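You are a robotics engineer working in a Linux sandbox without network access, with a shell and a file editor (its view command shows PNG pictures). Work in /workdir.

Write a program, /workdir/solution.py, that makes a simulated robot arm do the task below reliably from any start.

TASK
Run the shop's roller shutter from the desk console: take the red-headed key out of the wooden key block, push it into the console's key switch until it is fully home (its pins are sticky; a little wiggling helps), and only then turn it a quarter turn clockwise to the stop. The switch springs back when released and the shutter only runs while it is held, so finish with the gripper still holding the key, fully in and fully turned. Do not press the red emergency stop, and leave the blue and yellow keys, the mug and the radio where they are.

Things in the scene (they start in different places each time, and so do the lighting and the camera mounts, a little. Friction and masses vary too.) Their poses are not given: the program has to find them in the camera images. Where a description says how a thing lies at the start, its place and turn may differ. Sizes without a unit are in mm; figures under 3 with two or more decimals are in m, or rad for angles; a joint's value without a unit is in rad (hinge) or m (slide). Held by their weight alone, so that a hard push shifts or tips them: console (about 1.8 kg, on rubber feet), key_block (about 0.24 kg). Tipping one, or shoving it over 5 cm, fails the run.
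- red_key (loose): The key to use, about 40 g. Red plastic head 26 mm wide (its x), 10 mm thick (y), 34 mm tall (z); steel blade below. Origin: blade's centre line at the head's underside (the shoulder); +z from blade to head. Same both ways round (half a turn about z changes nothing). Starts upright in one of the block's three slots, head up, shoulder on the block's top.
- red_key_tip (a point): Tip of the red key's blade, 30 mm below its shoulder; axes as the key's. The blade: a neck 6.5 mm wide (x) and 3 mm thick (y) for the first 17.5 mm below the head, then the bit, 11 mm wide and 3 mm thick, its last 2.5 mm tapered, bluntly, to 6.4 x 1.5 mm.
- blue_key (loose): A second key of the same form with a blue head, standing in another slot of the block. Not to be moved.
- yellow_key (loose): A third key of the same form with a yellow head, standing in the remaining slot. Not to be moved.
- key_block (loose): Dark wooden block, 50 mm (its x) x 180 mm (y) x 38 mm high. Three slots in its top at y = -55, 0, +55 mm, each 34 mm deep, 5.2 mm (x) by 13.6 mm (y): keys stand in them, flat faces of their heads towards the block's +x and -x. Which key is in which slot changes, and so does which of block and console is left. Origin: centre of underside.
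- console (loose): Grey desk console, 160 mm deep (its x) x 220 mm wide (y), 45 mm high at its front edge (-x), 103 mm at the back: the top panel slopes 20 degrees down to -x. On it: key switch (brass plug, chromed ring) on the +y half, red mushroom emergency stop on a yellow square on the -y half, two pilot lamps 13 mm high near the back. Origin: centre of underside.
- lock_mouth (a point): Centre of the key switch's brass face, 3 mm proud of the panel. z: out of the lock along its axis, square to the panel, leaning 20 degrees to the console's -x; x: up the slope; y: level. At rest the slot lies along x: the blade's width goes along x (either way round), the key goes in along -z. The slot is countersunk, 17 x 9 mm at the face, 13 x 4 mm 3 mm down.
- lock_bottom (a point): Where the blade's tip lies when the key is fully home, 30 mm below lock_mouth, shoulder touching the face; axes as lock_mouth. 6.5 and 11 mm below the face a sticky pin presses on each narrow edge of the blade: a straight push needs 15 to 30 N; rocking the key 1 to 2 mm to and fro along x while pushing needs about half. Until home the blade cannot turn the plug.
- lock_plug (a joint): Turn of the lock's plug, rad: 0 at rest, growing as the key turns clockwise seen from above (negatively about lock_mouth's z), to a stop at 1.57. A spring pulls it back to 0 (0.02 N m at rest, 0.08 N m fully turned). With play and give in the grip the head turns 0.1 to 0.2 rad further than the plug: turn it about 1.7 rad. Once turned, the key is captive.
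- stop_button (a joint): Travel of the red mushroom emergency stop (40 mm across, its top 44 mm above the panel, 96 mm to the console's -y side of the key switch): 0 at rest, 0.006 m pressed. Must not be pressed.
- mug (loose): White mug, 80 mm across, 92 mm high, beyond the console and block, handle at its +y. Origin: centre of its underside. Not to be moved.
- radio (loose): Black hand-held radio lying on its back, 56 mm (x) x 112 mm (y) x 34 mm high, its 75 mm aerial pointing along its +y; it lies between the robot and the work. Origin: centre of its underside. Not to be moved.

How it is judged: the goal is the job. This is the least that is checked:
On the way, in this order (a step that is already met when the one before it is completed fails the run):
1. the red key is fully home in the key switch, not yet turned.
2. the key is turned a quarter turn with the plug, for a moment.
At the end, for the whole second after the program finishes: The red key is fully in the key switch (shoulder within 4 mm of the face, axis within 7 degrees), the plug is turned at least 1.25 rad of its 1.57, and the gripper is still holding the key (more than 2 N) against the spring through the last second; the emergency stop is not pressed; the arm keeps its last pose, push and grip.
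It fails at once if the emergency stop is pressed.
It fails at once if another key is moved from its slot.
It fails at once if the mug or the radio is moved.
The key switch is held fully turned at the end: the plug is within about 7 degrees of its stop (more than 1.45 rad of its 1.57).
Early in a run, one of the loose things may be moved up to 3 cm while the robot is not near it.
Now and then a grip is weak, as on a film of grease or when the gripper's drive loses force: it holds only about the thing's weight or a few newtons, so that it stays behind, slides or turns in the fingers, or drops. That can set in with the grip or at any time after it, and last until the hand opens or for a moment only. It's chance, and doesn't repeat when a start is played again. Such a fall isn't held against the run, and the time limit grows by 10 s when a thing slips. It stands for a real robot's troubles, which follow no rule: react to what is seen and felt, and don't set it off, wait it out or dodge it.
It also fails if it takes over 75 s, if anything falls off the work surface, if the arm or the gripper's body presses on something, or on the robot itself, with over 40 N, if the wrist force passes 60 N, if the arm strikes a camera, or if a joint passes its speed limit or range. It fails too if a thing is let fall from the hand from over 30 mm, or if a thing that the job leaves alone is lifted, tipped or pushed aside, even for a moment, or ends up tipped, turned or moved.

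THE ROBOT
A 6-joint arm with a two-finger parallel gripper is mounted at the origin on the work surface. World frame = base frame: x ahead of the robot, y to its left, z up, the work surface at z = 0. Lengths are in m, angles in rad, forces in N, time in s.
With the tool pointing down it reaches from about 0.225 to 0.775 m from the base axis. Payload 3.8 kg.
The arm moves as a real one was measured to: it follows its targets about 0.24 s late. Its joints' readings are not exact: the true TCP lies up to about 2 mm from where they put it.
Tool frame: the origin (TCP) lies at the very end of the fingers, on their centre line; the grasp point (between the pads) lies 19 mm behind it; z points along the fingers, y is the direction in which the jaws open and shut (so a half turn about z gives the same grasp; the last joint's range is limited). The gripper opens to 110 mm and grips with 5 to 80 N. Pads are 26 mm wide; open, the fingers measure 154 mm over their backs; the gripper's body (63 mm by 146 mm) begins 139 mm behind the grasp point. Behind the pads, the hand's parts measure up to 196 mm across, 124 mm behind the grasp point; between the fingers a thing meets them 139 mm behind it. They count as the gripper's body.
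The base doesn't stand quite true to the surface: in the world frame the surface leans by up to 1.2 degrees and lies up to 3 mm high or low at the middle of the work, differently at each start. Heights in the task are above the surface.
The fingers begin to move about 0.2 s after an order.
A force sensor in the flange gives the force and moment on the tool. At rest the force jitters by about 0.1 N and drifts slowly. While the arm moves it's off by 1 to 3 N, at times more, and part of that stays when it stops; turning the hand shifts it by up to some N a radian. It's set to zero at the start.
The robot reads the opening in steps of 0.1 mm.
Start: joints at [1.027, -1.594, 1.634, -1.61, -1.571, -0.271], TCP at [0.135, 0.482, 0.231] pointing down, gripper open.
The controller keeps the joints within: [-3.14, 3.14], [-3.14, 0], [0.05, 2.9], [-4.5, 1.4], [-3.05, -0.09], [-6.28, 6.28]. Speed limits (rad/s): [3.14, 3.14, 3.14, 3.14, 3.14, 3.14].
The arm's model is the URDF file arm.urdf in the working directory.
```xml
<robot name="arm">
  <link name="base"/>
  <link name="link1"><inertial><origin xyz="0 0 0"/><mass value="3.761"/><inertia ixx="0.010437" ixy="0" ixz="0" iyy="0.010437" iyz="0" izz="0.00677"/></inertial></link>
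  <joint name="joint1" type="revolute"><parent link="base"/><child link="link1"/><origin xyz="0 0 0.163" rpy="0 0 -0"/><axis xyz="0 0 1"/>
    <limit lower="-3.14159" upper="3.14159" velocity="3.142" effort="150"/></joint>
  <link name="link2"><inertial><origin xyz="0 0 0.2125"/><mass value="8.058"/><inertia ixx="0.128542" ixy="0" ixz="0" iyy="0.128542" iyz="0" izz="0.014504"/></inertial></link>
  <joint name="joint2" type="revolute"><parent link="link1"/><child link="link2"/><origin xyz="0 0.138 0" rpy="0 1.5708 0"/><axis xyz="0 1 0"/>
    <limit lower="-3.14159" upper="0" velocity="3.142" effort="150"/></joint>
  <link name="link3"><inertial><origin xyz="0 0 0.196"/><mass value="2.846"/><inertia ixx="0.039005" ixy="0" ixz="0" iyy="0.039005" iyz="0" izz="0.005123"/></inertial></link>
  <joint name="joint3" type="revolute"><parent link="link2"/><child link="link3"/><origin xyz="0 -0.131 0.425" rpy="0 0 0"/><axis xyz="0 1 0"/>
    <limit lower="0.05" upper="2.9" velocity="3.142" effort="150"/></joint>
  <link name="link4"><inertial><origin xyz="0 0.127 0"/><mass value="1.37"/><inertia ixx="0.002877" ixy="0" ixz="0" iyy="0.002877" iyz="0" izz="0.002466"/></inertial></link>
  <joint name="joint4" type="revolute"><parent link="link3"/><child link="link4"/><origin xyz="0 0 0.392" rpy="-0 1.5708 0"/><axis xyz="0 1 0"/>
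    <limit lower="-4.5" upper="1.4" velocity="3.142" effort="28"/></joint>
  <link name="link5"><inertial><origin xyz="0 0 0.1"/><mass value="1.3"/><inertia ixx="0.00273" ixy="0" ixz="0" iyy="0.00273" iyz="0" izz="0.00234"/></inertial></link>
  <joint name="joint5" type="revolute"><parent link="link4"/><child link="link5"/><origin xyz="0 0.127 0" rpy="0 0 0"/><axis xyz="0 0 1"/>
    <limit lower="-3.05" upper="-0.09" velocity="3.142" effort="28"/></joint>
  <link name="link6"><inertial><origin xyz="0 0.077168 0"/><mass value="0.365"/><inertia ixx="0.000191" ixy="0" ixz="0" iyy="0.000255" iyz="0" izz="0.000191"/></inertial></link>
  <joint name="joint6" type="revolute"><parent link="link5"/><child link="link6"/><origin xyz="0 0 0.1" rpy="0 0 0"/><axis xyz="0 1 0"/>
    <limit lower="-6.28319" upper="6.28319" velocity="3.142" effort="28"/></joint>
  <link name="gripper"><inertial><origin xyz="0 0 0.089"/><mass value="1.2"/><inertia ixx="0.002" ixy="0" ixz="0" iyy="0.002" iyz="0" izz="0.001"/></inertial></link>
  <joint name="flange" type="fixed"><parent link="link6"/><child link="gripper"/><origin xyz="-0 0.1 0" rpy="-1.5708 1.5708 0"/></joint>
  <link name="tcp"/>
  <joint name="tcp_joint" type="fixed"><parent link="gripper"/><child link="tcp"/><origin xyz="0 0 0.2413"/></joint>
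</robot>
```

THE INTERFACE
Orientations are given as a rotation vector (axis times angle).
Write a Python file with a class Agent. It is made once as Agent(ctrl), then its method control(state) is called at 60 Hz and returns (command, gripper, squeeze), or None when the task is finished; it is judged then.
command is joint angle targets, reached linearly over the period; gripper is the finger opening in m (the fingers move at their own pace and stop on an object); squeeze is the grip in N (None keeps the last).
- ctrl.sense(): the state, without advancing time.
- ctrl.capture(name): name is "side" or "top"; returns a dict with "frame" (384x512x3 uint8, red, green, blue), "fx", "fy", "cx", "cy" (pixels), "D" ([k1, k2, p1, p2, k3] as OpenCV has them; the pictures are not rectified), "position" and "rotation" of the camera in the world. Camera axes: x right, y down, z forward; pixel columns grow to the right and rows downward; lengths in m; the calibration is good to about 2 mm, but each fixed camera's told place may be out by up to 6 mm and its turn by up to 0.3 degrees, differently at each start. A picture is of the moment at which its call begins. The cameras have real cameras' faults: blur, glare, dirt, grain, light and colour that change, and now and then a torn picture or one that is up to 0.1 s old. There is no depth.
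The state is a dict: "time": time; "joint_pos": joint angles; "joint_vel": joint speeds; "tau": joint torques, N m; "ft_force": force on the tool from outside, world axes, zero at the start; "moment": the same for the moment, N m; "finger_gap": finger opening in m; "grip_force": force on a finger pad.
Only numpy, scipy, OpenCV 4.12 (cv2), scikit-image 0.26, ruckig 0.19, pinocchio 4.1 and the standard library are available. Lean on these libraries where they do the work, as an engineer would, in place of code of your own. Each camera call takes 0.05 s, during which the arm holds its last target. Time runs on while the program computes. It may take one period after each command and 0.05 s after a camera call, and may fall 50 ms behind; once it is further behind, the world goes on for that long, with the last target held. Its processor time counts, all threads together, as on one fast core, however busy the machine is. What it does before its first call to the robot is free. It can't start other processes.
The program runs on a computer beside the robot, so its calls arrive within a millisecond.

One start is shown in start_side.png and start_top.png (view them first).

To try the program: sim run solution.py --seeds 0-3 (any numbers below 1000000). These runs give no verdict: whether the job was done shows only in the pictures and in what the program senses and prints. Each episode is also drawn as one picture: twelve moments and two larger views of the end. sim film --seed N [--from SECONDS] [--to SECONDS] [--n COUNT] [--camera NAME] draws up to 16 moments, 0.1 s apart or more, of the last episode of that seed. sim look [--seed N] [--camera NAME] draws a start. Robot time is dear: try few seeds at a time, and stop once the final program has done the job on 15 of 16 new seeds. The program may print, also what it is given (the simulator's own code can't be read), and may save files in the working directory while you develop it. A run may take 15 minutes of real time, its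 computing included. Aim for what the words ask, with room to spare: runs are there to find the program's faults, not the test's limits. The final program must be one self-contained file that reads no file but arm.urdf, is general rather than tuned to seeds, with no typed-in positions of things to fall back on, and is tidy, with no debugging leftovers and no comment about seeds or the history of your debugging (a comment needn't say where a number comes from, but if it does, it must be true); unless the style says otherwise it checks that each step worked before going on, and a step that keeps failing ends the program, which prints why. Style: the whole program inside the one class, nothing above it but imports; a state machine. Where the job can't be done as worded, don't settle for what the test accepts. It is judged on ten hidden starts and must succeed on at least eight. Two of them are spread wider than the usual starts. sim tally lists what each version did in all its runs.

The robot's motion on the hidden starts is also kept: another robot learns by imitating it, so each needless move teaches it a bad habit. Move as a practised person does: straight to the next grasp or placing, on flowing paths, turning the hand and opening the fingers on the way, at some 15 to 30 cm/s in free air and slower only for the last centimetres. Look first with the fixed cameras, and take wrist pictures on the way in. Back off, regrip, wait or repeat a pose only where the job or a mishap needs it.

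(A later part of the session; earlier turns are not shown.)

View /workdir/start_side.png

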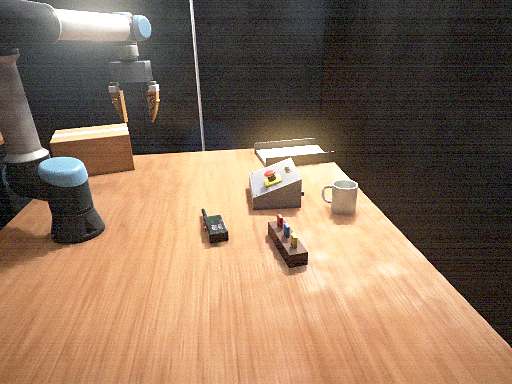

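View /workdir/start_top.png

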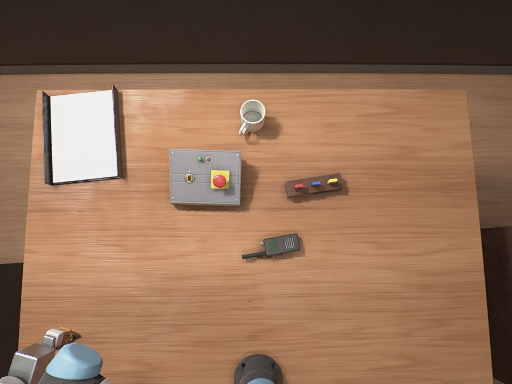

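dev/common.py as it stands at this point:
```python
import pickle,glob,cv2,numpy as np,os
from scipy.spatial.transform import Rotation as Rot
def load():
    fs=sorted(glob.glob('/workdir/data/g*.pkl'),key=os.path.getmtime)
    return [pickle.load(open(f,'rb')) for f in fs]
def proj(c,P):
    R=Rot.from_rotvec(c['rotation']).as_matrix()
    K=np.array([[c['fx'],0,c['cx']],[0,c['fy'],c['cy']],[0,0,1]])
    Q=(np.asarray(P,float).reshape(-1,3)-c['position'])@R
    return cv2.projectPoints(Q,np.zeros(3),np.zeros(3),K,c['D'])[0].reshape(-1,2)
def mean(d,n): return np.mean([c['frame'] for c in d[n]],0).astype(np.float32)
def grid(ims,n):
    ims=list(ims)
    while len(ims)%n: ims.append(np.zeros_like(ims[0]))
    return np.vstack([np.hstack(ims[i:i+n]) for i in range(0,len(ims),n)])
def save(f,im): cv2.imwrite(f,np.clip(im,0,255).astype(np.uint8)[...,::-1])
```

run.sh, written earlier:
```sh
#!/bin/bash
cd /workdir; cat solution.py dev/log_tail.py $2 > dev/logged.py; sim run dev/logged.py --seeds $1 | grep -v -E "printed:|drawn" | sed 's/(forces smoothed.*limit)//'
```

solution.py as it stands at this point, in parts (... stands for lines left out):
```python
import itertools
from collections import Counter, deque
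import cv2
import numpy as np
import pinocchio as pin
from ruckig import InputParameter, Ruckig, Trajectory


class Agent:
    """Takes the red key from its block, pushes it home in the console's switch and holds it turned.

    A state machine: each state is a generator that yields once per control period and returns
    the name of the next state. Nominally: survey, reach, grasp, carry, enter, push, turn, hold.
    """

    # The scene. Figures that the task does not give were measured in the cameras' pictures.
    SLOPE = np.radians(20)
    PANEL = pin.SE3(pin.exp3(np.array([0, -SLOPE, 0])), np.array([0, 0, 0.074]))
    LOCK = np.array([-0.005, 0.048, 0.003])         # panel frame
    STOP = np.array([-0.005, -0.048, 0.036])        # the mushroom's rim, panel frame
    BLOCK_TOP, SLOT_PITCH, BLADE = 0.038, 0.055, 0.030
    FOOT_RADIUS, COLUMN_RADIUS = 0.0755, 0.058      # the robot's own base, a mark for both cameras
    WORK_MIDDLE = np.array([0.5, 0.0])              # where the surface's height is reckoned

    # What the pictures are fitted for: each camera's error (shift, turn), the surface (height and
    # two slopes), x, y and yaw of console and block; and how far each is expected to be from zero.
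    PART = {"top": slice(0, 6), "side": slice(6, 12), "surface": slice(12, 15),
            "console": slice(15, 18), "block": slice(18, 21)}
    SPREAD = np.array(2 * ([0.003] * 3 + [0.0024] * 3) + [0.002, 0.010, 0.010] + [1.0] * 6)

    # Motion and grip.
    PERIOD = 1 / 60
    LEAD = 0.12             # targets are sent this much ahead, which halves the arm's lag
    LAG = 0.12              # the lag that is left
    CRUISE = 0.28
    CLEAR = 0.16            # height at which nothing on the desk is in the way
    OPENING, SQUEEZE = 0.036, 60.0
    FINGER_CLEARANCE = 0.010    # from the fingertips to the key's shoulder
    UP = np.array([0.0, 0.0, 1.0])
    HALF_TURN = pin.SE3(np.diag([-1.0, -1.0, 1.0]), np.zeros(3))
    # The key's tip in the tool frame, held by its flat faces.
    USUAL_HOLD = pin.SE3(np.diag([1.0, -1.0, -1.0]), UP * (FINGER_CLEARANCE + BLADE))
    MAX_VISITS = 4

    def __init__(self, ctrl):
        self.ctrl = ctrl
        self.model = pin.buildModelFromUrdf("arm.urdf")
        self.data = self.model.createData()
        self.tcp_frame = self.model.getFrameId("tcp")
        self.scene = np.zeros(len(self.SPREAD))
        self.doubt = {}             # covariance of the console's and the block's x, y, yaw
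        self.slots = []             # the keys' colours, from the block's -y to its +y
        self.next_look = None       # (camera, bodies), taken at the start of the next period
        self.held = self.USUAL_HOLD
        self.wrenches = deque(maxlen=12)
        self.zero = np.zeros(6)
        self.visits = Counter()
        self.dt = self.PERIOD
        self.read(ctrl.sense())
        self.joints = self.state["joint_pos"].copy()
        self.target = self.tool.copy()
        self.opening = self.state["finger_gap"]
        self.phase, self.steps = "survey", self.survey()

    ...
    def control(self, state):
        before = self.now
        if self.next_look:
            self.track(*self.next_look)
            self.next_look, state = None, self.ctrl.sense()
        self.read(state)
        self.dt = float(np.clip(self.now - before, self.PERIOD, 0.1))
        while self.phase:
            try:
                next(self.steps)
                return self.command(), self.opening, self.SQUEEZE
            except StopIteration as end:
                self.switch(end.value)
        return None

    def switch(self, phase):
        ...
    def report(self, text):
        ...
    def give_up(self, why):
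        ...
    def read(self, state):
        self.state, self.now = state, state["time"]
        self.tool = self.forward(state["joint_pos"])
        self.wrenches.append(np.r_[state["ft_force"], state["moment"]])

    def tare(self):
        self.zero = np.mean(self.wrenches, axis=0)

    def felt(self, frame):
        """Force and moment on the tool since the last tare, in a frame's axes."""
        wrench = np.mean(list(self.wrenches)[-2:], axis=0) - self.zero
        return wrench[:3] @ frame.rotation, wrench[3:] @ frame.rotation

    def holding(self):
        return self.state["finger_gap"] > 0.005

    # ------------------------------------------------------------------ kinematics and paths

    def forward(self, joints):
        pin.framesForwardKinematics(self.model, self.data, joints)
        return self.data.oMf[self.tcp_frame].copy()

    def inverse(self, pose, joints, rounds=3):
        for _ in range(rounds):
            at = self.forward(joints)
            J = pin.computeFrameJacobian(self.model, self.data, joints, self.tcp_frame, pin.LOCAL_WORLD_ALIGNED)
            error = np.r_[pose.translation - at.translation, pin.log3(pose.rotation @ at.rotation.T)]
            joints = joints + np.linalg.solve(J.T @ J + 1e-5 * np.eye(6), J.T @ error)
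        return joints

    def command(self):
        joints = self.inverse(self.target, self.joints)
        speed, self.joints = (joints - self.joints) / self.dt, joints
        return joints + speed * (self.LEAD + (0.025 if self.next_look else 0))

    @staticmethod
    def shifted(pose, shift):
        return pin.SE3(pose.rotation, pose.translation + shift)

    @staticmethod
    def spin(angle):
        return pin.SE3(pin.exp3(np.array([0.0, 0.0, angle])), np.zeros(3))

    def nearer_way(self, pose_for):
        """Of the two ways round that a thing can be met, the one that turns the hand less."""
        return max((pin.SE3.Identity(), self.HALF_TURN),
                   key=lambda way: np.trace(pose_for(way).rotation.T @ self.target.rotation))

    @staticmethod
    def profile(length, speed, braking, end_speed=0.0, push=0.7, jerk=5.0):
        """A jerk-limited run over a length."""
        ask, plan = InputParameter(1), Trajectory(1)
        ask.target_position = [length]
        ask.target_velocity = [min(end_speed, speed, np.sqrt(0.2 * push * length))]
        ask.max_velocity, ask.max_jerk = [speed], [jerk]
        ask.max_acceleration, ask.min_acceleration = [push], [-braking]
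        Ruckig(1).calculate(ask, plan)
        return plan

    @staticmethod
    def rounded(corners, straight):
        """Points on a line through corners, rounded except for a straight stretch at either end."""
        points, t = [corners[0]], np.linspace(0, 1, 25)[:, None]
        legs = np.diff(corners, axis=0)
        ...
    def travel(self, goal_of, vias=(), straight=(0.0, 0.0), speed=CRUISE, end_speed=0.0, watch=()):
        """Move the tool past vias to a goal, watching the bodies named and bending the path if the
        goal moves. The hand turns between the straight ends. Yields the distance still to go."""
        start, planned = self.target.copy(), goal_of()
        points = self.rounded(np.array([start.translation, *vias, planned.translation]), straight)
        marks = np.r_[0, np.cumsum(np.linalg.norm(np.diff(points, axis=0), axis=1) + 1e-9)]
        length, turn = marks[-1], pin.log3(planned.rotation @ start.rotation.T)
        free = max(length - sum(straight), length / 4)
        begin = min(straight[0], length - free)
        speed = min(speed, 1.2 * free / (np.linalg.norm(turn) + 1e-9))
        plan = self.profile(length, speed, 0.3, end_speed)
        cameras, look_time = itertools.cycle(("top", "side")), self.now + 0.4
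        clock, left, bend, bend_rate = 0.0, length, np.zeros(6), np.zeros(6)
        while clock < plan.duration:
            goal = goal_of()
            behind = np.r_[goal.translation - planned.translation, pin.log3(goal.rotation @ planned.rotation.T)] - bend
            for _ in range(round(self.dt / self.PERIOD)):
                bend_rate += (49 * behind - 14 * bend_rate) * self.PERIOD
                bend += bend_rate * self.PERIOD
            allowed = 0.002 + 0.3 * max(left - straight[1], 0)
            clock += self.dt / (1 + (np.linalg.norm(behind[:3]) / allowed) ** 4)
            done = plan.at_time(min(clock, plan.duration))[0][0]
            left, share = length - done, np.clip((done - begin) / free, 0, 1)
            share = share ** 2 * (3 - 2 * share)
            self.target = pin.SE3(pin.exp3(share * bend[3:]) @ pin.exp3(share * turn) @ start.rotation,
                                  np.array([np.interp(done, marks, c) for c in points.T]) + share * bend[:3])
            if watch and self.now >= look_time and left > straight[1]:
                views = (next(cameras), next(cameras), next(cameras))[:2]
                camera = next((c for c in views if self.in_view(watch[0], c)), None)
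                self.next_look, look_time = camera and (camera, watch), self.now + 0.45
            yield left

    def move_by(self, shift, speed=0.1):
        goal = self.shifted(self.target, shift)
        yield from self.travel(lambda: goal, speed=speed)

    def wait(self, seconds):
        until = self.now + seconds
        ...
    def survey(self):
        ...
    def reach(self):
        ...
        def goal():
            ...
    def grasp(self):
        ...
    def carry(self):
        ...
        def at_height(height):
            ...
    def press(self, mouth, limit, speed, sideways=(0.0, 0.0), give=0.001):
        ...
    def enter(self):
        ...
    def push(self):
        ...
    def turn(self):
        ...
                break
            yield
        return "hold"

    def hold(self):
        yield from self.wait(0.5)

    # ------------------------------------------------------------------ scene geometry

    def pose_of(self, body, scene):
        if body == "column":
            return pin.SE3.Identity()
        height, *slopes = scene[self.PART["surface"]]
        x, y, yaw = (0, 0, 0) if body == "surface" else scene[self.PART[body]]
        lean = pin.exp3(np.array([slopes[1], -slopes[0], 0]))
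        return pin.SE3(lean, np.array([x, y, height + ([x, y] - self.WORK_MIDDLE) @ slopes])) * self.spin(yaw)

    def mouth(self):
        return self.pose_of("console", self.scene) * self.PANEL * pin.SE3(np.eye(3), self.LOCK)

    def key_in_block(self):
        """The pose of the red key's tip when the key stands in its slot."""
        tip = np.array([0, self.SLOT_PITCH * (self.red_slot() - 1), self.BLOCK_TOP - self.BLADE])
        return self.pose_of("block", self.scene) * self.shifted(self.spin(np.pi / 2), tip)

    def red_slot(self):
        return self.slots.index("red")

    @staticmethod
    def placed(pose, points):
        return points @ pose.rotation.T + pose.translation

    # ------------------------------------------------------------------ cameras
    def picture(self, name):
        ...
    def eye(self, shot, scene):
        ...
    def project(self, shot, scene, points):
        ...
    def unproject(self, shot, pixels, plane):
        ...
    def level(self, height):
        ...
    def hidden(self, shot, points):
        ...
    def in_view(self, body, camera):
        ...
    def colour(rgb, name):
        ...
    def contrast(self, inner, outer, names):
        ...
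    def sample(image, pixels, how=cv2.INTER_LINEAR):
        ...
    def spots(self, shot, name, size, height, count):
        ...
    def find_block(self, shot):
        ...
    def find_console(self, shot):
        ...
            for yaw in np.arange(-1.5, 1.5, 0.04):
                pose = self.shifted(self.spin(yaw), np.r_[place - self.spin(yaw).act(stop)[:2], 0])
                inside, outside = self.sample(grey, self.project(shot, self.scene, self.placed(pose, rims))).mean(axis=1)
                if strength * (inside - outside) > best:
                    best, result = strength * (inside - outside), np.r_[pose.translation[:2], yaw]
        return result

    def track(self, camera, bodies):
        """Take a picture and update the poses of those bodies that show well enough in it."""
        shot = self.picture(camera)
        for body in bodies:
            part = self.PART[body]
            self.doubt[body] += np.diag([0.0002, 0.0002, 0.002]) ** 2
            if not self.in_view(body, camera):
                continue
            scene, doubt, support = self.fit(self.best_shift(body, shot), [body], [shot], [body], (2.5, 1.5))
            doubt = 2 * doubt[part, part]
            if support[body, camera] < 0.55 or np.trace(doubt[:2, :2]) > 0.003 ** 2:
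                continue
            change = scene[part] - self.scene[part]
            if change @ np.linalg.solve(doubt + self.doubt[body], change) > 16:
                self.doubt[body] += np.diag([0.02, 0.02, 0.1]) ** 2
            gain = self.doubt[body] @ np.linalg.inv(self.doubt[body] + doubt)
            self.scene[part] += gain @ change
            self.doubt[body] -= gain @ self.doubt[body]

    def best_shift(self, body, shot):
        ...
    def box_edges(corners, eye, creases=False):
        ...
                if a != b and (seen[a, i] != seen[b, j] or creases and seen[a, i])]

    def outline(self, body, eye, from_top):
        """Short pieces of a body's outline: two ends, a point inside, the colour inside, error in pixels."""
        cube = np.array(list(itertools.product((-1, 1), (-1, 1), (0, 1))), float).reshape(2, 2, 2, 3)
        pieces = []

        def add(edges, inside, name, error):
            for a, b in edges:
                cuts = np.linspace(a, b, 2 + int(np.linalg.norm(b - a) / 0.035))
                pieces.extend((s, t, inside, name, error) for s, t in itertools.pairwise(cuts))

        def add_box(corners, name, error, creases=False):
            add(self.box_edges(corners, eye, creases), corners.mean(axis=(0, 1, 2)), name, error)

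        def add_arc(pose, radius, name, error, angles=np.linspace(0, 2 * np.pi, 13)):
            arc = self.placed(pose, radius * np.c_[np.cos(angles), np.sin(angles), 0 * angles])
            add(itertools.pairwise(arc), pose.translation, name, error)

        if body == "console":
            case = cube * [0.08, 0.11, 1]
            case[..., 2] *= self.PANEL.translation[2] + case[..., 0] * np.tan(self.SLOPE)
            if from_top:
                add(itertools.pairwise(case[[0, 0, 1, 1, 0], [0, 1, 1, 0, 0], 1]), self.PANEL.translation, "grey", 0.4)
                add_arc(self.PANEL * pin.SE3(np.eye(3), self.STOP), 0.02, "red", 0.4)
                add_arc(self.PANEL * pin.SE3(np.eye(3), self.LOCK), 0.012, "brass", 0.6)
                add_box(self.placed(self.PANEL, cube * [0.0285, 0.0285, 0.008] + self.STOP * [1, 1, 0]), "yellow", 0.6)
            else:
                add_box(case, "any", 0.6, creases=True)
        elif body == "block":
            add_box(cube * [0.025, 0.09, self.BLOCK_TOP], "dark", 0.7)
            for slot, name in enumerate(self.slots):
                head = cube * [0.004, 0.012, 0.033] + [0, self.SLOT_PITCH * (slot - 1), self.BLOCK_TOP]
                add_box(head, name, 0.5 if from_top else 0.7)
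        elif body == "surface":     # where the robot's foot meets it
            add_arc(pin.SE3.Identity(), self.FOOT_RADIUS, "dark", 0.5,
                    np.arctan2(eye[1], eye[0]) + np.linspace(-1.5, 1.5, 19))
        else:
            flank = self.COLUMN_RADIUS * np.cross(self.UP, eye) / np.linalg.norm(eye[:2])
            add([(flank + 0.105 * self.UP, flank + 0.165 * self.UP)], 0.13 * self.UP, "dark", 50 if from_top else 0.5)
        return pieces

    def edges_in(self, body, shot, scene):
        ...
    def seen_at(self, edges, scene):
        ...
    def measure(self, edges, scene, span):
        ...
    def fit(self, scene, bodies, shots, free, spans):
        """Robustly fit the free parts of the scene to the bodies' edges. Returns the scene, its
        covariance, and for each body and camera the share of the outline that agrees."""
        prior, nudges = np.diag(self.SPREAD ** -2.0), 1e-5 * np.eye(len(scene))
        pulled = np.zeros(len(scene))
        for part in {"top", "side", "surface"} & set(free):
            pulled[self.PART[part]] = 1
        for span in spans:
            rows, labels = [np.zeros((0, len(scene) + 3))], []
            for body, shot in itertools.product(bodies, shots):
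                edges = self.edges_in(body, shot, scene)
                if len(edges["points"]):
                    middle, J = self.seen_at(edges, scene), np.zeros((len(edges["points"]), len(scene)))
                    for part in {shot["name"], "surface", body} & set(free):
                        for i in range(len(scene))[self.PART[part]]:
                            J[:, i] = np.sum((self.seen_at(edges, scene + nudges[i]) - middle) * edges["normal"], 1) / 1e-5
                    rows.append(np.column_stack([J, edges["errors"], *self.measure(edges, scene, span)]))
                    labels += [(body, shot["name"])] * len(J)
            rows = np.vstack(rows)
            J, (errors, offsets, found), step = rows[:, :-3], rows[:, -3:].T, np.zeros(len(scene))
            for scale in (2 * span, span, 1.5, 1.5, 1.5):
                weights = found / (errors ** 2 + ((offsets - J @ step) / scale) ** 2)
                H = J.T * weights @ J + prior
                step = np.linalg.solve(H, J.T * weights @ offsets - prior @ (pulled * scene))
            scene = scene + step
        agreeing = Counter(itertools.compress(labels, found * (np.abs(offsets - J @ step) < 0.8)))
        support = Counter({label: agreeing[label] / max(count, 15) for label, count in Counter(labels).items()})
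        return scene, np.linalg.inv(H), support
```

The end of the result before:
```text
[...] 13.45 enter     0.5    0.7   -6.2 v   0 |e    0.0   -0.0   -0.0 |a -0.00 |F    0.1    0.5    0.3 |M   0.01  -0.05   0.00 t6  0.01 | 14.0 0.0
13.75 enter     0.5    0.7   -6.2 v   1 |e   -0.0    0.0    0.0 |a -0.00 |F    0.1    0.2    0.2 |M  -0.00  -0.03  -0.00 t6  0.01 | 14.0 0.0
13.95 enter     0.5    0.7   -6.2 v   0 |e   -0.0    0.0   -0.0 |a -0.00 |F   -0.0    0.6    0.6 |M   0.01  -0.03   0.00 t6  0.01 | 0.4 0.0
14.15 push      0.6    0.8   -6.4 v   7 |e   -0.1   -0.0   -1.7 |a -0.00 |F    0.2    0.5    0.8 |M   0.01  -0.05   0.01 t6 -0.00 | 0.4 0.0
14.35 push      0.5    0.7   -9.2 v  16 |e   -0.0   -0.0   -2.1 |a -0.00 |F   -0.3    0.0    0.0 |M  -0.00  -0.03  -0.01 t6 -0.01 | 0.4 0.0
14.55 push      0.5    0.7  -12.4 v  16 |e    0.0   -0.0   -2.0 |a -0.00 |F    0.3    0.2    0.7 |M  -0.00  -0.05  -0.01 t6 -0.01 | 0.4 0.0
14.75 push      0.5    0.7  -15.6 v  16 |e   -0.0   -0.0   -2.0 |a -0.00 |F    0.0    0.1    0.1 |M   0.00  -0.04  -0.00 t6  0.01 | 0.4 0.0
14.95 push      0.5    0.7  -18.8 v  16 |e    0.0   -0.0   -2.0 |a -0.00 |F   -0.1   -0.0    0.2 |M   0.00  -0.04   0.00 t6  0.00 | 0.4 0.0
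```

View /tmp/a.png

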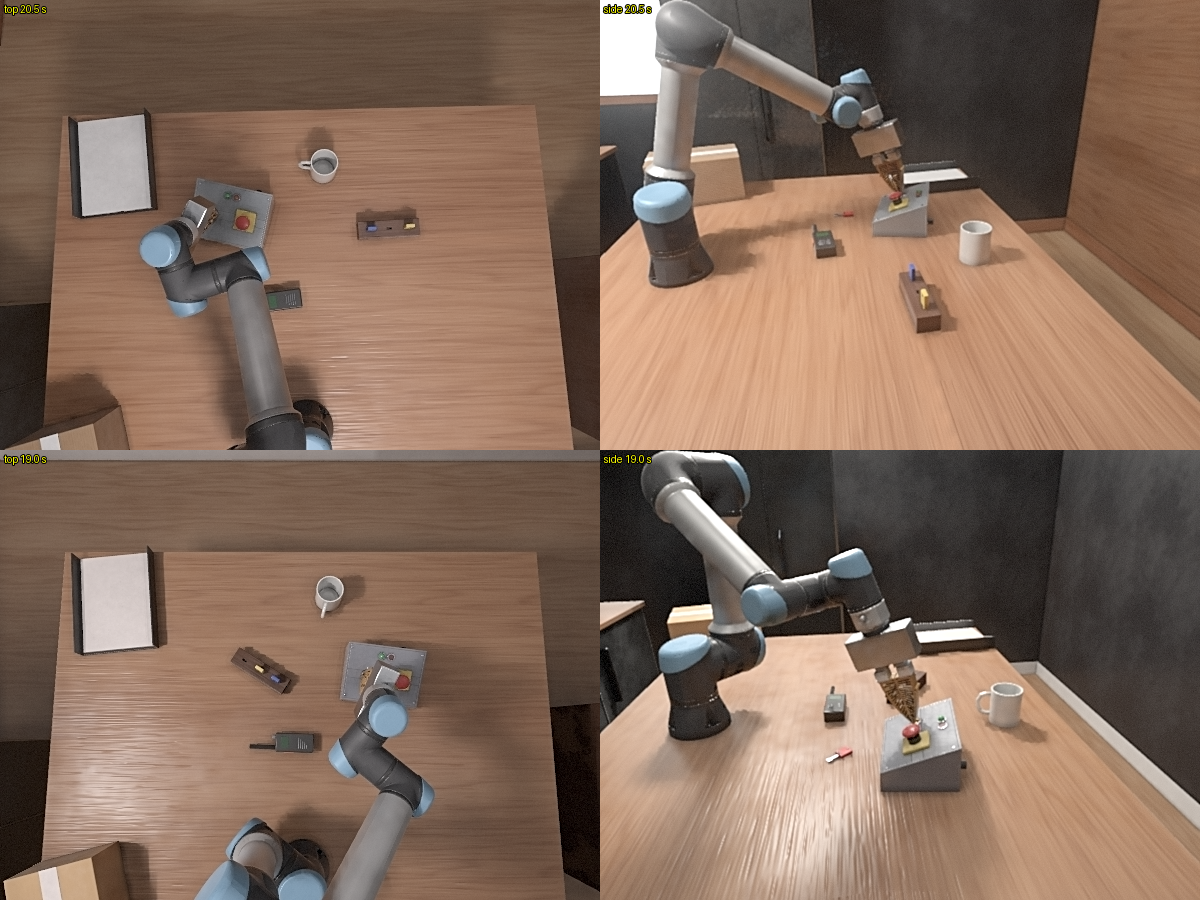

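```bash
cd /workdir; cat > dev/t2.py <<'E'
import sys; sys.path.insert(0,'/workdir')
from common import *
import pinocchio as pin, time
from solution import Agent
np.set_printoptions(precision=1,suppress=True,linewidth=200)
class C:
    def __init__(s,st): s.st=st; s.q={}
    def sense(s): return s.st
    def capture(s,n): return s.q[n]
def conv(s): return dict(frame=s['frame'],fx=s['K'][0,0],fy=s['K'][1,1],cx=s['K'][0,2],cy=s['K'][1,2],D=s['D'],position=s['pose'][:3,3],rotation=pin.log3(s['pose'][:3,:3]))
if __name__=='__main__':
  for d in load():
    out=[]
    for i in range(4):
        c=C(d['state']);c.q={n:d[n][i] for n in('top','side')};a=Agent(c);next(a.steps)
        out.append(np.r_[a.mouth().translation,a.key_in_block().translation] if a.doubt else np.full(6,np.nan))
    print((np.ptp(out,axis=0))*1e3)
  rng=np.random.default_rng(0);res={}
  for f in sorted(glob.glob('/workdir/data/r*.pkl')):
    d=pickle.load(open(f,'rb'));S=d['shots'];c=C(S[0]['state']);c.q={s['name']:conv(s) for s in S[:2]};a=Agent(c);next(a.steps);D0={k:v.copy() for k,v in a.doubt.items()}
    for s,nx in zip(S[2:],S[3:]):
        if s['phase'] not in('reach','grasp','carry'): continue
        for b in ('console','block'):
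            if b=='block' and s['phase']!='reach': continue
            a.scene=nx['scene'].copy();a.read(s['state']);c.q[s['name']]=conv(s);a.doubt={k:v.copy() for k,v in D0.items()}
            if not a.in_view(b,s['name']): continue
            th=rng.uniform(0,6.3);e=np.r_[rng.uniform(.01,.03)*np.array([np.cos(th),np.sin(th)]),rng.uniform(-.1,.1)];a.scene[a.PART[b]]+=e
            t=time.process_time();a.track(s['name'],(b,));t=time.process_time()-t
            r=(a.scene-nx['scene'])[a.PART[b]];n=np.linalg.norm(r[:2])
            k='same' if np.allclose(r,e) else 'ok' if n<.003 else 'BAD'
            res.setdefault((b,s['name'],k),[]).append((n*1e3,t*1e3))
            if k=='BAD': print(f,s['time'],b,s['name'],r*1e3)
  for k in sorted(res): print(k,len(res[k]),np.mean(res[k],0),np.max(res[k],0))
E
OMP_NUM_THREADS=1 python dev/t2.py
```

```text
[0.2 0.4 0.1 0.3 0.5 0.1]
[0.  0.  0.  0.1 0.1 0.1]
[0.2 0.2 0.1 0.2 0.3 0.1]
[0.1 0.1 0.1 0.2 0.1 0.2]
[0.4 0.3 0.2 0.1 0.3 0.4]
[0.2 0.8 0.3 0.2 0.2 0.1]
[0.7 0.7 0.2 0.9 0.8 0.2]
[0.1 0.1 0.1 0.1 0.3 0.1]
[0.1 0.1 0.1 0.1 0.1 0. ]
[0.1 0.3 0.1 0.3 0.7 0. ]
[0.1 0.2 0.1 0.1 0.3 0.2]
[0.3 0.2 0.2 0.3 0.4 0.3]
[0.1 0.2 0.1 0.1 0.2 0.1]
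[0.6 0.6 0.3 0.4 1.  0.4]
('block', 'side', 'ok') 45 [ 0.6 14.2] [ 1.5 14.8]
('block', 'side', 'same') 3 [24.2 13.8] [26.9 14. ]
('block', 'top', 'ok') 34 [ 0.3 13.7] [ 0.7 15.7]
('block', 'top', 'same') 1 [28.3 14.3] [28.3 14.3]
('console', 'side', 'ok') 73 [ 0.6 13.3] [ 2.4 14.7]
('console', 'side', 'same') 1 [20.1 11.1] [20.1 11.1]
('console', 'top', 'ok') 72 [ 0.1 15.2] [ 0.3 16.2]
('console', 'top', 'same') 1 [20.6  0.4] [20.6  0.4]
```

```bash
cd /workdir; cat > dev/edit1.py <<'EOF'
s=open('solution.py').read()
def rep(a,b):
    global s
    assert s.count(a)==1,(s.count(a),a)
    s=s.replace(a,b)
def between(a,b,new):
    global s
    i=s.index(a); j=s.index(b,i); s=s[:i]+new+s[j:]

rep('''    the name of the next state. Nominally: survey, reach, grasp, carry, enter, push, turn, hold.
''','''    the name of the next state, or None to end the program.

    The job:   survey, reach, grasp, carry, enter, push, turn.
    Mishaps:   search (the blade met the lock's face), withdraw (it would not go home),
               put_back (renew the grip at the block), regrip (renew it at the lock),
               find_key and pick_up (the key fell).
''')
rep('''two slopes), x, y and yaw of console and block; and how far each is expected to be from zero.''',
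    '''two slopes), x, y and yaw of console, block and a fallen key; and how far each may be from zero.''')
rep('''"block": slice(18, 21)}''','''"block": slice(18, 21), "key": slice(21, 24)}''')
rep("[1.0] * 6)","[1.0] * 9)")
rep('''    BLOCK_TOP, SLOT_PITCH, BLADE = 0.038, 0.055, 0.030
''','''    BLOCK_TOP, SLOT_PITCH = 0.038, 0.055
    BLADE, HEAD = 0.030, 0.034                      # the key's lengths below and above its shoulder
''')
between("    OPENING, SQUEEZE","    def __init__",'''    OPENING, SQUEEZE = 0.036, 60.0
    PAD = 0.026             # width of a finger pad
    FINGER_CLEARANCE = 0.010    # from the fingertips to the key's shoulder
    TURN = 1.83             # a quarter turn, the play in lock and grip, and a light press on the stop
    UP = np.array([0.0, 0.0, 1.0])
    WAYS = (pin.SE3.Identity(), pin.SE3(np.diag([-1.0, -1.0, 1.0]), np.zeros(3)))
    # The pose of the key's tip in the tool frame when it is held upright by its flat faces.
    UPRIGHT = pin.SE3(np.diag([1.0, -1.0, -1.0]), UP * (FINGER_CLEARANCE + BLADE))
    MAX_VISITS = 5

''')
between("        self.next_look = None       #","        self.wrenches",'''        self.cameras = {}           # the survey's picture from each camera
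        self.next_look = None       # (camera, bodies), taken at the start of the next period
        self.key_rest = None        # the plane on which a fallen key lies
        self.held = self.UPRIGHT    # the key's tip in the tool frame
        self.way_in = None          # which way round a key picked up at a slant goes into the lock
        self.gap = 0.0              # the fingers' gap just after they closed on the key
        self.slipped = False        # whether the key may have shifted in the fingers since
        self.in_lock = False        # whether the key is known to stand in the lock by itself
''')
rep('''        self.target = self.tool.copy()
''','''        self.target, self.velocity = self.tool.copy(), np.zeros(3)
''')
rep('''        while self.phase:
            try:
                next(self.steps)
''','''        origin = self.target.translation.copy()
        while self.phase:
            try:
                next(self.steps)
                self.velocity = (self.target.translation - origin) / self.dt
''')
between("    def holding(self)","    # ------------------------------------------------------------------ kinem",'''    def holding(self):
        return self.state["finger_gap"] > 0.003

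    def firm(self):
        return self.holding() and self.state["grip_force"] > 0.5 * self.SQUEEZE

    def depth(self):
        """How far the key's tip is below the lock's face, if it has not shifted in the fingers."""
        return -self.mouth().actInv(self.tool * self.held).translation[2]

''')
between("    def nearer_way","    @staticmethod\n    def profile",'''    def nearer_way(self, pose_for):
        """Of the two ways round that a thing can be met, the one that turns the hand less."""
        return max(self.WAYS, key=lambda way: np.trace(pose_for(way).rotation.T @ self.target.rotation))

    def at_lock(self, way, height):
        """The tool's pose that has the key in line with the lock and its tip at a height above the face."""
        return self.mouth() * self.shifted(way, self.UP * height) * self.held.inverse()

    def route(self, above, height):
        """Vias to a point above a goal: by way of a safe height, unless the tool is nearly there."""
        here = self.target.translation
        if np.linalg.norm((above - here)[:2]) < 0.03:
            return []
        return [np.r_[here[:2], height], above] if here[2] < height - 0.01 else [above]

''')
rep('''        cameras, look_time = itertools.cycle(("top", "side")), self.now + 0.4
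''','''        cameras, look_time = deque(self.cameras), self.now + 0.4
''')
rep('''                views = (next(cameras), next(cameras), next(cameras))[:2]
                camera = next((c for c in views if self.in_view(watch[0], c)), None)
                self.next_look, look_time = camera and (camera, watch), self.now + 0.45
''','''                self.next_look = next(((c, watch) for c in cameras if self.in_view(watch[0], c)), None)
                look_time = self.now + 0.45
                cameras.rotate()
''')
between("    def move_by","    # ------------------------------------------------------------------ scene geom",'''    def move_by(self, shift, speed=0.15):
        goal = self.shifted(self.target, shift)
        return self.travel(lambda: goal, speed=speed)

    def halt(self):
        """Come smoothly to rest from whatever the tool was doing."""
        velocity = self.velocity
        while np.linalg.norm(velocity) > 0.01:
            velocity = velocity * np.exp(-self.dt / 0.06)
            self.target = self.shifted(self.target, velocity * self.dt)
            yield

    def wait(self, seconds):
        until = self.now + seconds
        while self.now < until:
            yield

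    def press(self, frame, speed, limit=np.inf, give=0.001):
        """One period of moving down a frame's z axis, slowing as the force nears a limit and giving
        way to side forces. Returns the force."""
        force = self.felt(frame)[0]
        side = np.clip(give * (force[:2] - np.clip(force[:2], -1, 1)), -0.012, 0.012)
        down = np.clip(0.0005 * (limit - force[2]), -0.02, speed)
        self.target = self.shifted(self.target, frame.rotation @ np.r_[side, -down] * self.dt)
        return force

    def twist(self, angle, speed):
        """Turn the held key clockwise about its own axis. Yields the angle turned so far."""
        plan, clock, done = self.profile(abs(angle), speed, 2.5, push=4, jerk=30), 0.0, 0.0
        while clock < plan.duration:
            clock += self.dt
            step = np.sign(angle) * plan.at_time(min(clock, plan.duration))[0][0] - done
            self.target = self.target * self.held * self.spin(-step) * self.held.inverse()
            done += step
            yield done

    def release(self):
        self.opening = max(self.OPENING, self.gap + 0.02)
        yield from self.wait(0.35)

    def close(self, watch=()):
        """Close the fingers, looking round meanwhile. Returns whether they have the key firmly."""
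        self.opening, until = 0.0, self.now + 0.8
        for camera in self.cameras if watch else ():
            self.next_look = camera, watch
            yield
        while self.state["grip_force"] < 0.95 * self.SQUEEZE and self.now < until:
            yield
        yield
        self.gap, self.slipped = self.state["finger_gap"], False
        return self.firm()

    # ------------------------------------------------------------------ states: the job

    def survey(self):
        """Find console and keys, and correct both cameras against each other and the robot's base."""
        bodies = ["console", "block"]
        for _ in range(8):
            top, side = self.picture("top"), self.picture("side")
            block, console = self.find_block(top), self.find_console(top)
            if block is not None and console is not None:
                scene = self.scene.copy()
                scene[self.PART["console"]] = console
                scene[self.PART["block"]], self.slots = block
                scene = self.fit(scene, bodies, [top], bodies, (3, 2))[0]
                scene = self.fit(scene, bodies + ["surface"], [top], self.PART, (5, 2))[0]
                scene, _, support = self.fit(scene, bodies + ["surface", "column"], [top, side], self.PART, (5, 3, 2))
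                if min(support["console", "top"], support["block", "top"], support["console", "side"]) > 0.4:
                    self.scene, self.cameras = scene, {"top": top, "side": side}
                    self.doubt = {body: np.diag([0.0004, 0.0004, 0.004]) ** 2 for body in bodies}
                    yield
                    return "reach"
            yield from self.wait(0.2)
        return self.give_up("console and keys were not found in the pictures")

    def reach(self):
        """Come down over the red key with the jaws either side of its flat faces."""
        self.held, self.way_in, self.in_lock, self.opening = self.UPRIGHT, None, False, self.OPENING

        def at_key(way):
            return self.key_in_block() * way * self.held.inverse()

        way, height = self.nearer_way(at_key), self.CLEAR + 0.02
        vias = self.route(np.r_[at_key(way).translation[:2], height], height)
        yield from self.travel(lambda: at_key(way), vias, (0.0, 0.045), watch=("block", "console"))
        return "grasp"

    def grasp(self):
        """Close on the key in its slot."""
        if (yield from self.close(watch=("console",))) and self.gap < 0.013:
            return "carry"
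        if not self.holding():
            self.report("no key between the fingers")
            return "find_key"
        self.report("poor grip")
        yield from self.release()
        return "reach"

    def carry(self):
        """Lift the key and swing it over to just above the lock, in line with it."""
        way = self.way_in or self.nearer_way(lambda way: self.at_lock(way, 0))
        mouth, start, shaky = self.mouth(), self.tool.translation.copy(), 0.0
        from_block = np.linalg.norm((self.tool * self.held).translation - self.key_in_block().translation) < 0.01
        vias = [] if -0.06 < self.depth() < 0 and self.off_axis() < 0.04 else [
            np.r_[start[:2], self.CLEAR + 0.04], self.at_lock(way, 0.095).translation]
        # A key that has slipped may hang lower, so the slow descent then starts higher.
        for left in self.travel(lambda: self.at_lock(way, 0.028 if self.slipped else 0.008), vias,
                                (0.06, 0.035) if vias else (0.0, 0.0), end_speed=0.025, watch=("console",)):
            moved = np.linalg.norm(self.tool.translation - start)
            shaky = 0.0 if self.firm() else shaky + self.dt
            if not self.holding() or from_block and moved < 0.015 and shaky > 0.1:
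                self.report("the grip did not hold")
                self.opening = self.OPENING if moved > 0.015 else self.opening
                yield from self.halt()
                return "find_key" if not from_block or moved > 0.05 else "put_back" if self.holding() else "reach"
            if not self.slipped and (shaky or abs(self.state["finger_gap"] - self.gap) > 0.0003):
                self.report("the key may have slipped in the fingers")
                self.slipped = True
            if left > 0.03 or not vias:
                self.tare()
            elif self.felt(mouth)[0][2] > 10:
                return "search"
            yield
        self.tare()
        return "enter"

    def enter(self):
        """Lower the blade into the countersunk slot."""
        mouth = self.mouth()
        while self.depth() < 0.0045:
            if not self.holding():
                return "find_key"
            if self.press(mouth, 0.02)[2] > 8:
                return "search"
            yield
        return "push"

    def push(self):
        """Push the key past the pins, rocking it if they resist, until its shoulder is on the face."""
        mouth, until = self.mouth(), self.now + 10
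        resisted, stall_depth, sway = 0.0, 0.0, 0.0
        if self.held is self.UPRIGHT:
            too_deep = self.BLADE + self.FINGER_CLEARANCE - 0.0035      # the fingertips near the face
        else:
            too_deep = self.BLADE + 0.0045
        while self.now < until and self.depth() < too_deep:
            if not self.holding():
                return "regrip" if self.depth() > 0.012 else "find_key"
            depth = self.depth()
            nearly_home = depth > self.BLADE - 0.003
            force = self.press(mouth, 0.01 if nearly_home else 0.018,
                               min(16 + 25 * resisted, 31) if resisted else np.inf)
            if force[2] > 8 and not resisted:
                stall_depth = depth
            resisted = resisted + self.dt if force[2] > 8 or resisted and depth < stall_depth + 0.003 else 0.0
            # Where a slipped or newly gripped key ends is not known: it is home when no push moves it on.
            immovable = resisted > 1.2 and force[2] > 26
            if nearly_home and force[2] > 12 or immovable and depth > 0.009:
                self.in_lock = True
                return "turn" if self.held is self.UPRIGHT and self.firm() and self.off_axis() < 0.006 else "regrip"
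            if immovable and resisted > 2:
                break
            step = np.clip(0.001 * np.sin(4 * np.pi * resisted) - sway, -0.015 * self.dt, 0.015 * self.dt)
            self.target, sway = self.shifted(self.target, mouth.rotation[:, 0] * step), sway + step
            yield
        self.slipped |= self.depth() >= too_deep
        self.report("the key is sliding in the fingers" if self.depth() >= too_deep else "the key will not go in")
        return "regrip" if self.in_lock else "withdraw"

    def turn(self):
        """Ease the push and turn the key to the stop, which shows in the last joint's torque."""
        mouth, angle, spare = self.mouth(), 0.0, 0.0
        for angle in self.twist(self.TURN, 1.4):
            if angle < 0.15:
                self.press(mouth, 0.005, 8)
            if self.felt(mouth)[1][2] > 0.45 + 0.3 * angle:
                break
            yield
        for extra in (0.0, 0.08):
            for spare in self.twist(extra, 0.5) if extra else ():
                yield
            torques = deque(maxlen=6)
            for _ in self.wait(0.4):
                torques.append(self.state["tau"][5])
                yield
            if angle < self.TURN - 0.2 or not self.firm() or self.state["finger_gap"] > 0.013:
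                break
            if np.mean(torques) > 0.12:
                self.report("the key is home and held against the stop")
                return None
        self.report("the key did not reach the stop in a firm grip")
        yield from self.twist(-angle - spare, 1.4)
        return "regrip"

    # ------------------------------------------------------------------ states: mishaps

    def search(self):
        """Press lightly, then slide the tip in a spiral until it sinks or the slot's side stops it."""
        mouth, touch = self.mouth(), self.depth()
        for _ in self.wait(0.6):
            self.press(mouth, 0.01, 9)
            if self.depth() > touch + 0.002:
                return "push"
            yield
        self.report("feeling for the slot")
        touch, angle, offset, radii = self.depth(), 0.0, np.zeros(3), np.array([0.012, 0.008, 0])
        while angle < 5 * np.pi:
            if not self.holding():
                return "find_key"
            force = self.press(mouth, 0.01, 7, give=0)
            if self.depth() > touch + 0.001 or np.linalg.norm(force[:2]) > 9:
                return "push"
            angle += self.dt * min(6.0, 0.012 / (np.linalg.norm(offset) + 1e-6))
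            step = radii * angle / (5 * np.pi) * [np.cos(angle), np.sin(angle), 0] - offset
            self.target, offset = self.shifted(self.target, mouth.rotation @ step), offset + step
            yield
        self.report("the slot was not found")
        return "withdraw"

    def withdraw(self):
        """Draw the key back along the lock's axis; the pins may keep it."""
        mouth = self.mouth()
        while self.depth() > -0.025:
            if self.press(mouth, -0.02)[2] < -12 or not self.holding():
                self.in_lock = True
                return "regrip"
            yield
        return "put_back" if self.held is self.UPRIGHT and (self.slipped or self.visits["withdraw"] > 1) else "recheck"

    def recheck(self):
        """Look at the console again before another try."""
        self.doubt["console"] += np.diag([0.01, 0.01, 0.05]) ** 2
        for camera in self.cameras:
            self.next_look = camera, ("console",)
            yield
        return "carry"

    def put_back(self):
        """Stand the key in its own slot, where the hand can safely let go and take a new grip."""
        slot = self.key_in_block()
        way = self.nearer_way(lambda way: slot * way * self.held.inverse())
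        seated = slot * way * self.held.inverse()
        vias = self.route(np.r_[seated.translation[:2], self.CLEAR + 0.04], self.CLEAR + 0.04)
        if vias:
            above = self.shifted(seated, slot.rotation[:, 2] * 0.05)
            for _ in self.travel(lambda: above, vias, (0.02, 0.03), speed=0.2):
                if not self.holding():
                    return "find_key"
                yield
            yield from self.wait(self.LAG)
        self.tare()
        while (height := slot.actInv(self.tool * self.held).translation[2]) > -0.003:
            if self.press(slot, 0.02)[2] > 6:
                if height > self.BLADE - 0.004:
                    return self.give_up("the key does not go back into its slot")
                break
            yield
        yield from self.release()
        return "reach"

    def regrip(self):
        """Let go of the key standing in the lock and take it again by its flat faces."""
        slanted, backwards = self.held is not self.UPRIGHT, -self.target.rotation[:, 2]
        # Unless the key has just been pushed home, grip high up, leaving room to push it further.
        height = -self.BLADE if slanted or 0.027 < self.depth() < 0.033 else -0.019
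        self.target = self.tool.copy()
        yield from self.release()
        self.held, self.way_in = self.UPRIGHT, None
        way = self.nearer_way(lambda way: self.at_lock(way, height))
        vias = [self.target.translation + 0.07 * backwards, self.at_lock(way, 0.035).translation] if slanted else []
        yield from self.travel(lambda: self.at_lock(way, height), vias, (0.04, 0.04) if slanted else (0.0, 0.0))
        yield from self.wait(2 * self.LAG)
        self.tare()
        if (yield from self.close()):
            return "push"
        return "regrip" if self.holding() else "find_key"

    def find_key(self):
        """Lift the open hand and draw it towards the robot's side until the top camera shows the key."""
        self.report("looking for the key")
        self.opening, self.in_lock = self.OPENING, False
        yield from self.halt()
        here = self.target.translation
        aside = pin.SE3(self.target.rotation, np.array([0.2, 0.42 if here[1] > -0.1 else -0.42, 0.25]))
        look_time = self.now + 0.7
        for left in self.travel(lambda: aside, [np.r_[here[:2], 0.25], np.array([0.4, aside.translation[1] / 2, 0.25])],
                                (0.04, 0.0)):
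            if self.now > look_time or left < 1e-6:
                found, look_time = self.locate_key(self.picture("top")), self.now + 0.5
                if found:
                    yield from self.halt()
                    return found
            yield
        return self.give_up("the key is not to be seen standing in its slot or lying flat")

    def pick_up(self):
        """Take the lying key across its head, the hand leaning back along it, so that it can go into the lock."""
        goal = self.plan_pick_up()
        if goal is None:
            return self.give_up("the fallen key lies where the hand cannot take it safely")
        self.opening, rest = 0.046, self.key_rest
        above = self.shifted(goal, rest.rotation[:, 2] * 0.008)
        vias = [above.translation + rest.rotation[:, 2] * max(0.06, self.CLEAR - goal.translation[2])]
        yield from self.travel(lambda: above, vias, (0.0, 0.04))
        yield from self.wait(self.LAG)
        self.tare()
        while (self.target.translation - goal.translation) @ rest.rotation[:, 2] > 0:
            if self.press(rest, 0.012, give=0)[2] > 3:
                self.target = self.shifted(self.tool, rest.rotation[:, 2] * 0.0005)
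                break
            yield
        if (yield from self.close()) and 0.02 < self.gap < 0.03:
            return "carry"
        yield from self.release()
        return "find_key"

    def plan_pick_up(self):
        """Choose the flattest slant at which the hand fits both at the lying key and at the lock."""
        lying, shot = self.pose_of("key", self.scene), self.picture("top")
        tip = lying * pin.SE3(np.array([[0.0, 0, -1], [1, 0, 0], [0, -1, 0]]), np.array([self.BLADE, 0, 0.005]))
        for slant in np.radians([45, 53, 60]):
            c, s = np.cos(slant), np.sin(slant)
            grip = lying * pin.SE3(np.array([[-s, 0, c], [0, 1, 0], [-c, 0, -s]]),
                                   np.array([-0.007 - self.PAD / 2 * s, 0, self.PAD / 2 * c]))
            grip = grip * self.nearer_way(lambda way: grip * way)
            self.held = grip.actInv(tip)
            ways = sorted(self.WAYS, key=lambda way: self.at_lock(way, 0).rotation[:, 2] @ self.mouth().rotation[:, 1])
            self.way_in = next((way for way in ways if self.hand_fits(self.at_lock(way, -self.BLADE), shot)), None)
            if self.way_in and self.hand_fits(grip, shot):
                return grip
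        return None

    def hand_fits(self, pose, shot):
        """Whether the arm reaches a pose with the open hand clear of everything on the desk."""
        joints = self.joints
        for share in np.linspace(0.1, 1, 10):
            joints = self.inverse(pin.SE3.Interpolate(self.target, pose, share), joints, rounds=4)
        wrist = np.linalg.norm(pose.act(-0.3413 * self.UP)[:2])
        low, high = self.model.lowerPositionLimit + 0.25, self.model.upperPositionLimit - 0.25
        if (np.linalg.norm(pin.log6(self.forward(joints).actInv(pose)).vector) > 1e-3
                or np.any((joints < low) | (joints > high)) or wrist < 0.21):
            return False
        back = np.linspace(0.005, 0.25, 26)
        half_x, half_y = np.where(back < 0.135, 0.013, 0.035), np.interp(back, [0, 0.13, 0.135], [0.032, 0.05, 0.098])
        points = self.placed(pose, np.vstack([np.c_[x * half_x, y * half_y, -back]
                                              for x in (-1, 1) for y in (-1, -0.5, 0.5, 1)]))
        on_panel = self.placed((self.pose_of("console", self.scene) * self.PANEL).inverse(), points)
        on_block = self.placed(self.pose_of("block", self.scene).inverse(), points)
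        over_panel = np.all(np.abs(on_panel[:, :2]) < [0.11, 0.125], axis=1)
        near_stop = np.linalg.norm(on_panel[:, :2] - self.STOP[:2], axis=1) < 0.042
        near_lamps = np.all(np.abs(on_panel[:, :2] - [0.056, 0]) < [0.016, 0.03], axis=1)
        if (np.any(over_panel & (on_panel[:, 2] < 0.055 * near_stop + 0.018 * near_lamps))
                or np.any(np.all(np.abs(on_block) < [0.032, 0.097, 0.08], axis=1))):
            return False
        # Whatever else is not wood-coloured is taken for the radio if dark, else for the mug.
        ground = points * [1, 1, 0]
        rgb = self.sample(cv2.blur(shot["image"], (3, 3)), self.project(shot, self.scene, ground)[None])[0]
        wood = np.median(shot["image"][100:300, 130:380], axis=(0, 1))
        warmth = (rgb[:, 0] - rgb[:, 2]) / (rgb.sum(axis=1) + 1) * wood.sum() / (wood[0] - wood[2])
        beside_console = np.all(np.abs(self.placed(self.pose_of("console", self.scene).inverse(), ground)[:, :2])
                                < [0.11, 0.14], axis=1)
        taken = (warmth < 0.35) & ~beside_console & ~self.hidden(shot, ground)
        return not np.any(taken & (points[:, 2] < np.where(rgb.sum(axis=1) < wood.sum(), 0.045, 0.105)))

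''')
rep('''        height, *slopes = scene[self.PART["surface"]]
''','''        if body == "key":       # lying flat: origin under its shoulder, x along its blade
            x, y, yaw = scene[self.PART[body]]
            return self.key_rest * self.shifted(self.spin(yaw), [x, y, 0])
        height, *slopes = scene[self.PART["surface"]]
''')
rep('''self.SLOT_PITCH * (self.red_slot() - 1)''','''self.SLOT_PITCH * (self.slots.index("red") - 1)''')
rep('''    def red_slot(self):
        return self.slots.index("red")
''','''    def off_axis(self):
        """How far the held key's tip seems to be from the lock's axis."""
        return np.linalg.norm(self.mouth().actInv(self.tool * self.held).translation[:2])
''')
rep('''    def track(self''','''    def locate_key(self, shot):
        """Look for a lost red key. Returns the state that takes it from where it is, if it is seen."""
        panel = self.pose_of("console", self.scene) * self.PANEL
        known = [self.key_in_block().act(0.056 * self.UP), panel.act(self.STOP)]
        slot, stop = self.project(shot, self.scene, np.array(known))
        for place, strength in self.spots(shot, "red", 1.8, 0.01, 6):
            point = np.r_[place, 0.01]
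            pixel = self.project(shot, self.scene, point)
            if strength < 12 or np.linalg.norm(pixel - stop) < 9 or self.hidden(shot, point[None])[0]:
                continue
            if np.linalg.norm(pixel - slot) < 3:
                return "reach"
            on_panel = panel.actInv(self.unproject(shot, pixel, panel)[0])
            self.key_rest = panel if np.all(np.abs(on_panel[:2]) < [0.085, 0.11]) else self.level(0)
            if self.fit_lying_key(shot, pixel):
                return "pick_up"
        return None

    def fit_lying_key(self, shot, pixel):
        """Fit a key lying flat to the red patch at a pixel; its blade tells which way it points."""
        top_face = self.key_rest * pin.SE3(np.eye(3), 0.008 * self.UP)
        grid = np.dstack([*np.meshgrid(*2 * [np.arange(-0.036, 0.0361, 0.0015)]), np.zeros((49, 49))])
        grid += top_face.actInv(self.unproject(shot, pixel, top_face)[0])
        points = self.placed(top_face, grid)
        if self.hidden(shot, points[::24, ::24].reshape(-1, 3)).any():
            return False
        red = self.colour(self.sample(shot["image"], self.project(shot, self.scene, points)), "red")
        labels = cv2.connectedComponents(np.uint8(red > (np.median(red) + red[21:28, 21:28].mean()) / 2))[1]
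        if not labels[24, 24]:
            return False
        centre, _, angle = cv2.minAreaRect(np.float32(grid[labels == labels[24, 24], :2] * 1000))
        blade = np.array([[[x, y, 0.005] for x in np.linspace(0.008, 0.026, 7)] for y in (-0.012, 0, 0.012)])
        best = 0
        for yaw in np.radians(angle + np.arange(0, 360, 90)):
            scene = self.scene.copy()
            scene[self.PART["key"]] = np.r_[np.divide(centre, 1000) + self.spin(yaw).rotation[:2, 0] * self.HEAD / 2, yaw]
            scene, _, support = self.fit(scene, ["key"], [shot], ["key"], (2, 1.5))
            pixels = self.project(shot, scene, self.placed(self.pose_of("key", scene), blade))
            left, middle, right = self.sample(shot["image"], pixels).mean(axis=1)
            score = support["key", "top"] ** 2 * min(np.linalg.norm(middle - left), np.linalg.norm(middle - right))
            if support["key", "top"] > 0.6 and score > best:
                best, self.scene = score, scene
        return best > 0

    def track(self''')
rep('''        def add(edges, inside, name, error):
            for a, b in edges:
                cuts = np.linspace(a, b, 2 + int(np.linalg.norm(b - a) / 0.035))''','''        longest = 0.008 if body == "key" else 0.035

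        def add(edges, inside, name, error):
            for a, b in edges:
                cuts = np.linspace(a, b, 2 + int(np.linalg.norm(b - a) / longest))''')
rep('''        pieces = []

        longest = 0.008 if body == "key" else 0.035
''','''        pieces, longest = [], 0.012 if body == "key" else 0.035
''')
rep('''        elif body == "surface": ''','''        elif body == "key":
            add_box(cube * [0.0165, 0.0125, 0.009] - [self.HEAD / 2, 0, 0], "red", 0.5)
        elif body == "surface": ''')
rep("agreeing[label] / max(count, 15)","agreeing[label] / max(count, 10 if label[0] == \"key\" else 15)")
open('solution.py','w').write(s)
EOF
python dev/edit1.py; 
cat > dev/xdrop.py <<'E'


Logged = Agent
class Agent(Logged):
    "drops the key once, part of the way through the carry"
    dropped=False; t0=None
    def control(s,st):
        if s.phase=='carry' and not s.dropped:
            s.t0=s.t0 or s.now
            if s.now-s.t0>DROP: s.dropped=s.now
        out=super().control(st)
        if out and s.dropped and s.now<s.dropped+.15: return out[0],.016,out[2]
        return out
E
(cat dev/xdrop.py; echo "DROP=1.1") > dev/x2.py; dev/run.sh 2-5 dev/x2.py
```

```text
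seed 2: ran (8.4 s, 0.05 s of it while the program computed)
  peaks : {'wrist_N': 4.1, 'joint_speed': 0.63}
      1.5 top moved [14.8 10.3 -0.6  0.  -0.1 -0.5  0.   0.   0. ]
      5.7 s, carry: the key may have slipped in the fingers
      5.9 s, carry: the grip did not hold
      6.1 s, find_key: looking for the key
      7.0 s, pick_up: giving up: the fallen key lies where the hand cannot take it safely
    r37615 reach@0.2 grasp@4.0 carry@4.3 find_key@6.1 pick_up@7.0 None@7.0
seed 3: ran (9.42 s, 0.05 s of it while the program computed)
  peaks : {'wrist_N': 3.42, 'joint_speed': 0.29}
      1.9 side moved [21.2 -7.7  0.6 -0.1 -0.  -0.1  0.   0.   0. ]
      4.6 s, carry: the key may have slipped in the fingers
      4.8 s, carry: the grip did not hold
      5.0 s, find_key: looking for the key
      8.1 s, find_key: giving up: the key is not to be seen standing in its slot or lying flat
    r38467 reach@0.2 grasp@2.9 carry@3.2 find_key@5.0 None@8.1
seed 4: ran (10.6 s, 0.05 s of it while the program computed)
  peaks : {'wrist_N': 4.01, 'joint_speed': 0.31}
      2.9 side moved [17.5 -9.  13.2  0.   0.  -0.9  0.   0.   0. ]
      6.0 s, carry: the key may have slipped in the fingers
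      6.2 s, carry: the grip did not hold
      6.4 s, find_key: looking for the key
      9.3 s, find_key: giving up: the key is not to be seen standing in its slot or lying flat
    r41384 reach@0.2 grasp@4.2 carry@4.6 find_key@6.4 None@9.3
seed 5: ran (9.75 s, 0.05 s of it while the program computed)
  peaks : {'wrist_N': 4.02, 'joint_speed': 0.27}
      3.9 top moved [-25.9  11.7  -1.6   0.    0.    0.    0.    0.    0. ]
      4.9 s, carry: the key may have slipped in the fingers
      5.1 s, carry: the grip did not hold
      5.3 s, find_key: looking for the key
      8.4 s, find_key: giving up: the key is not to be seen standing in its slot or lying flat
    r38691 reach@0.2 grasp@3.2 carry@3.5 find_key@5.3 None@8.4
4 run
```

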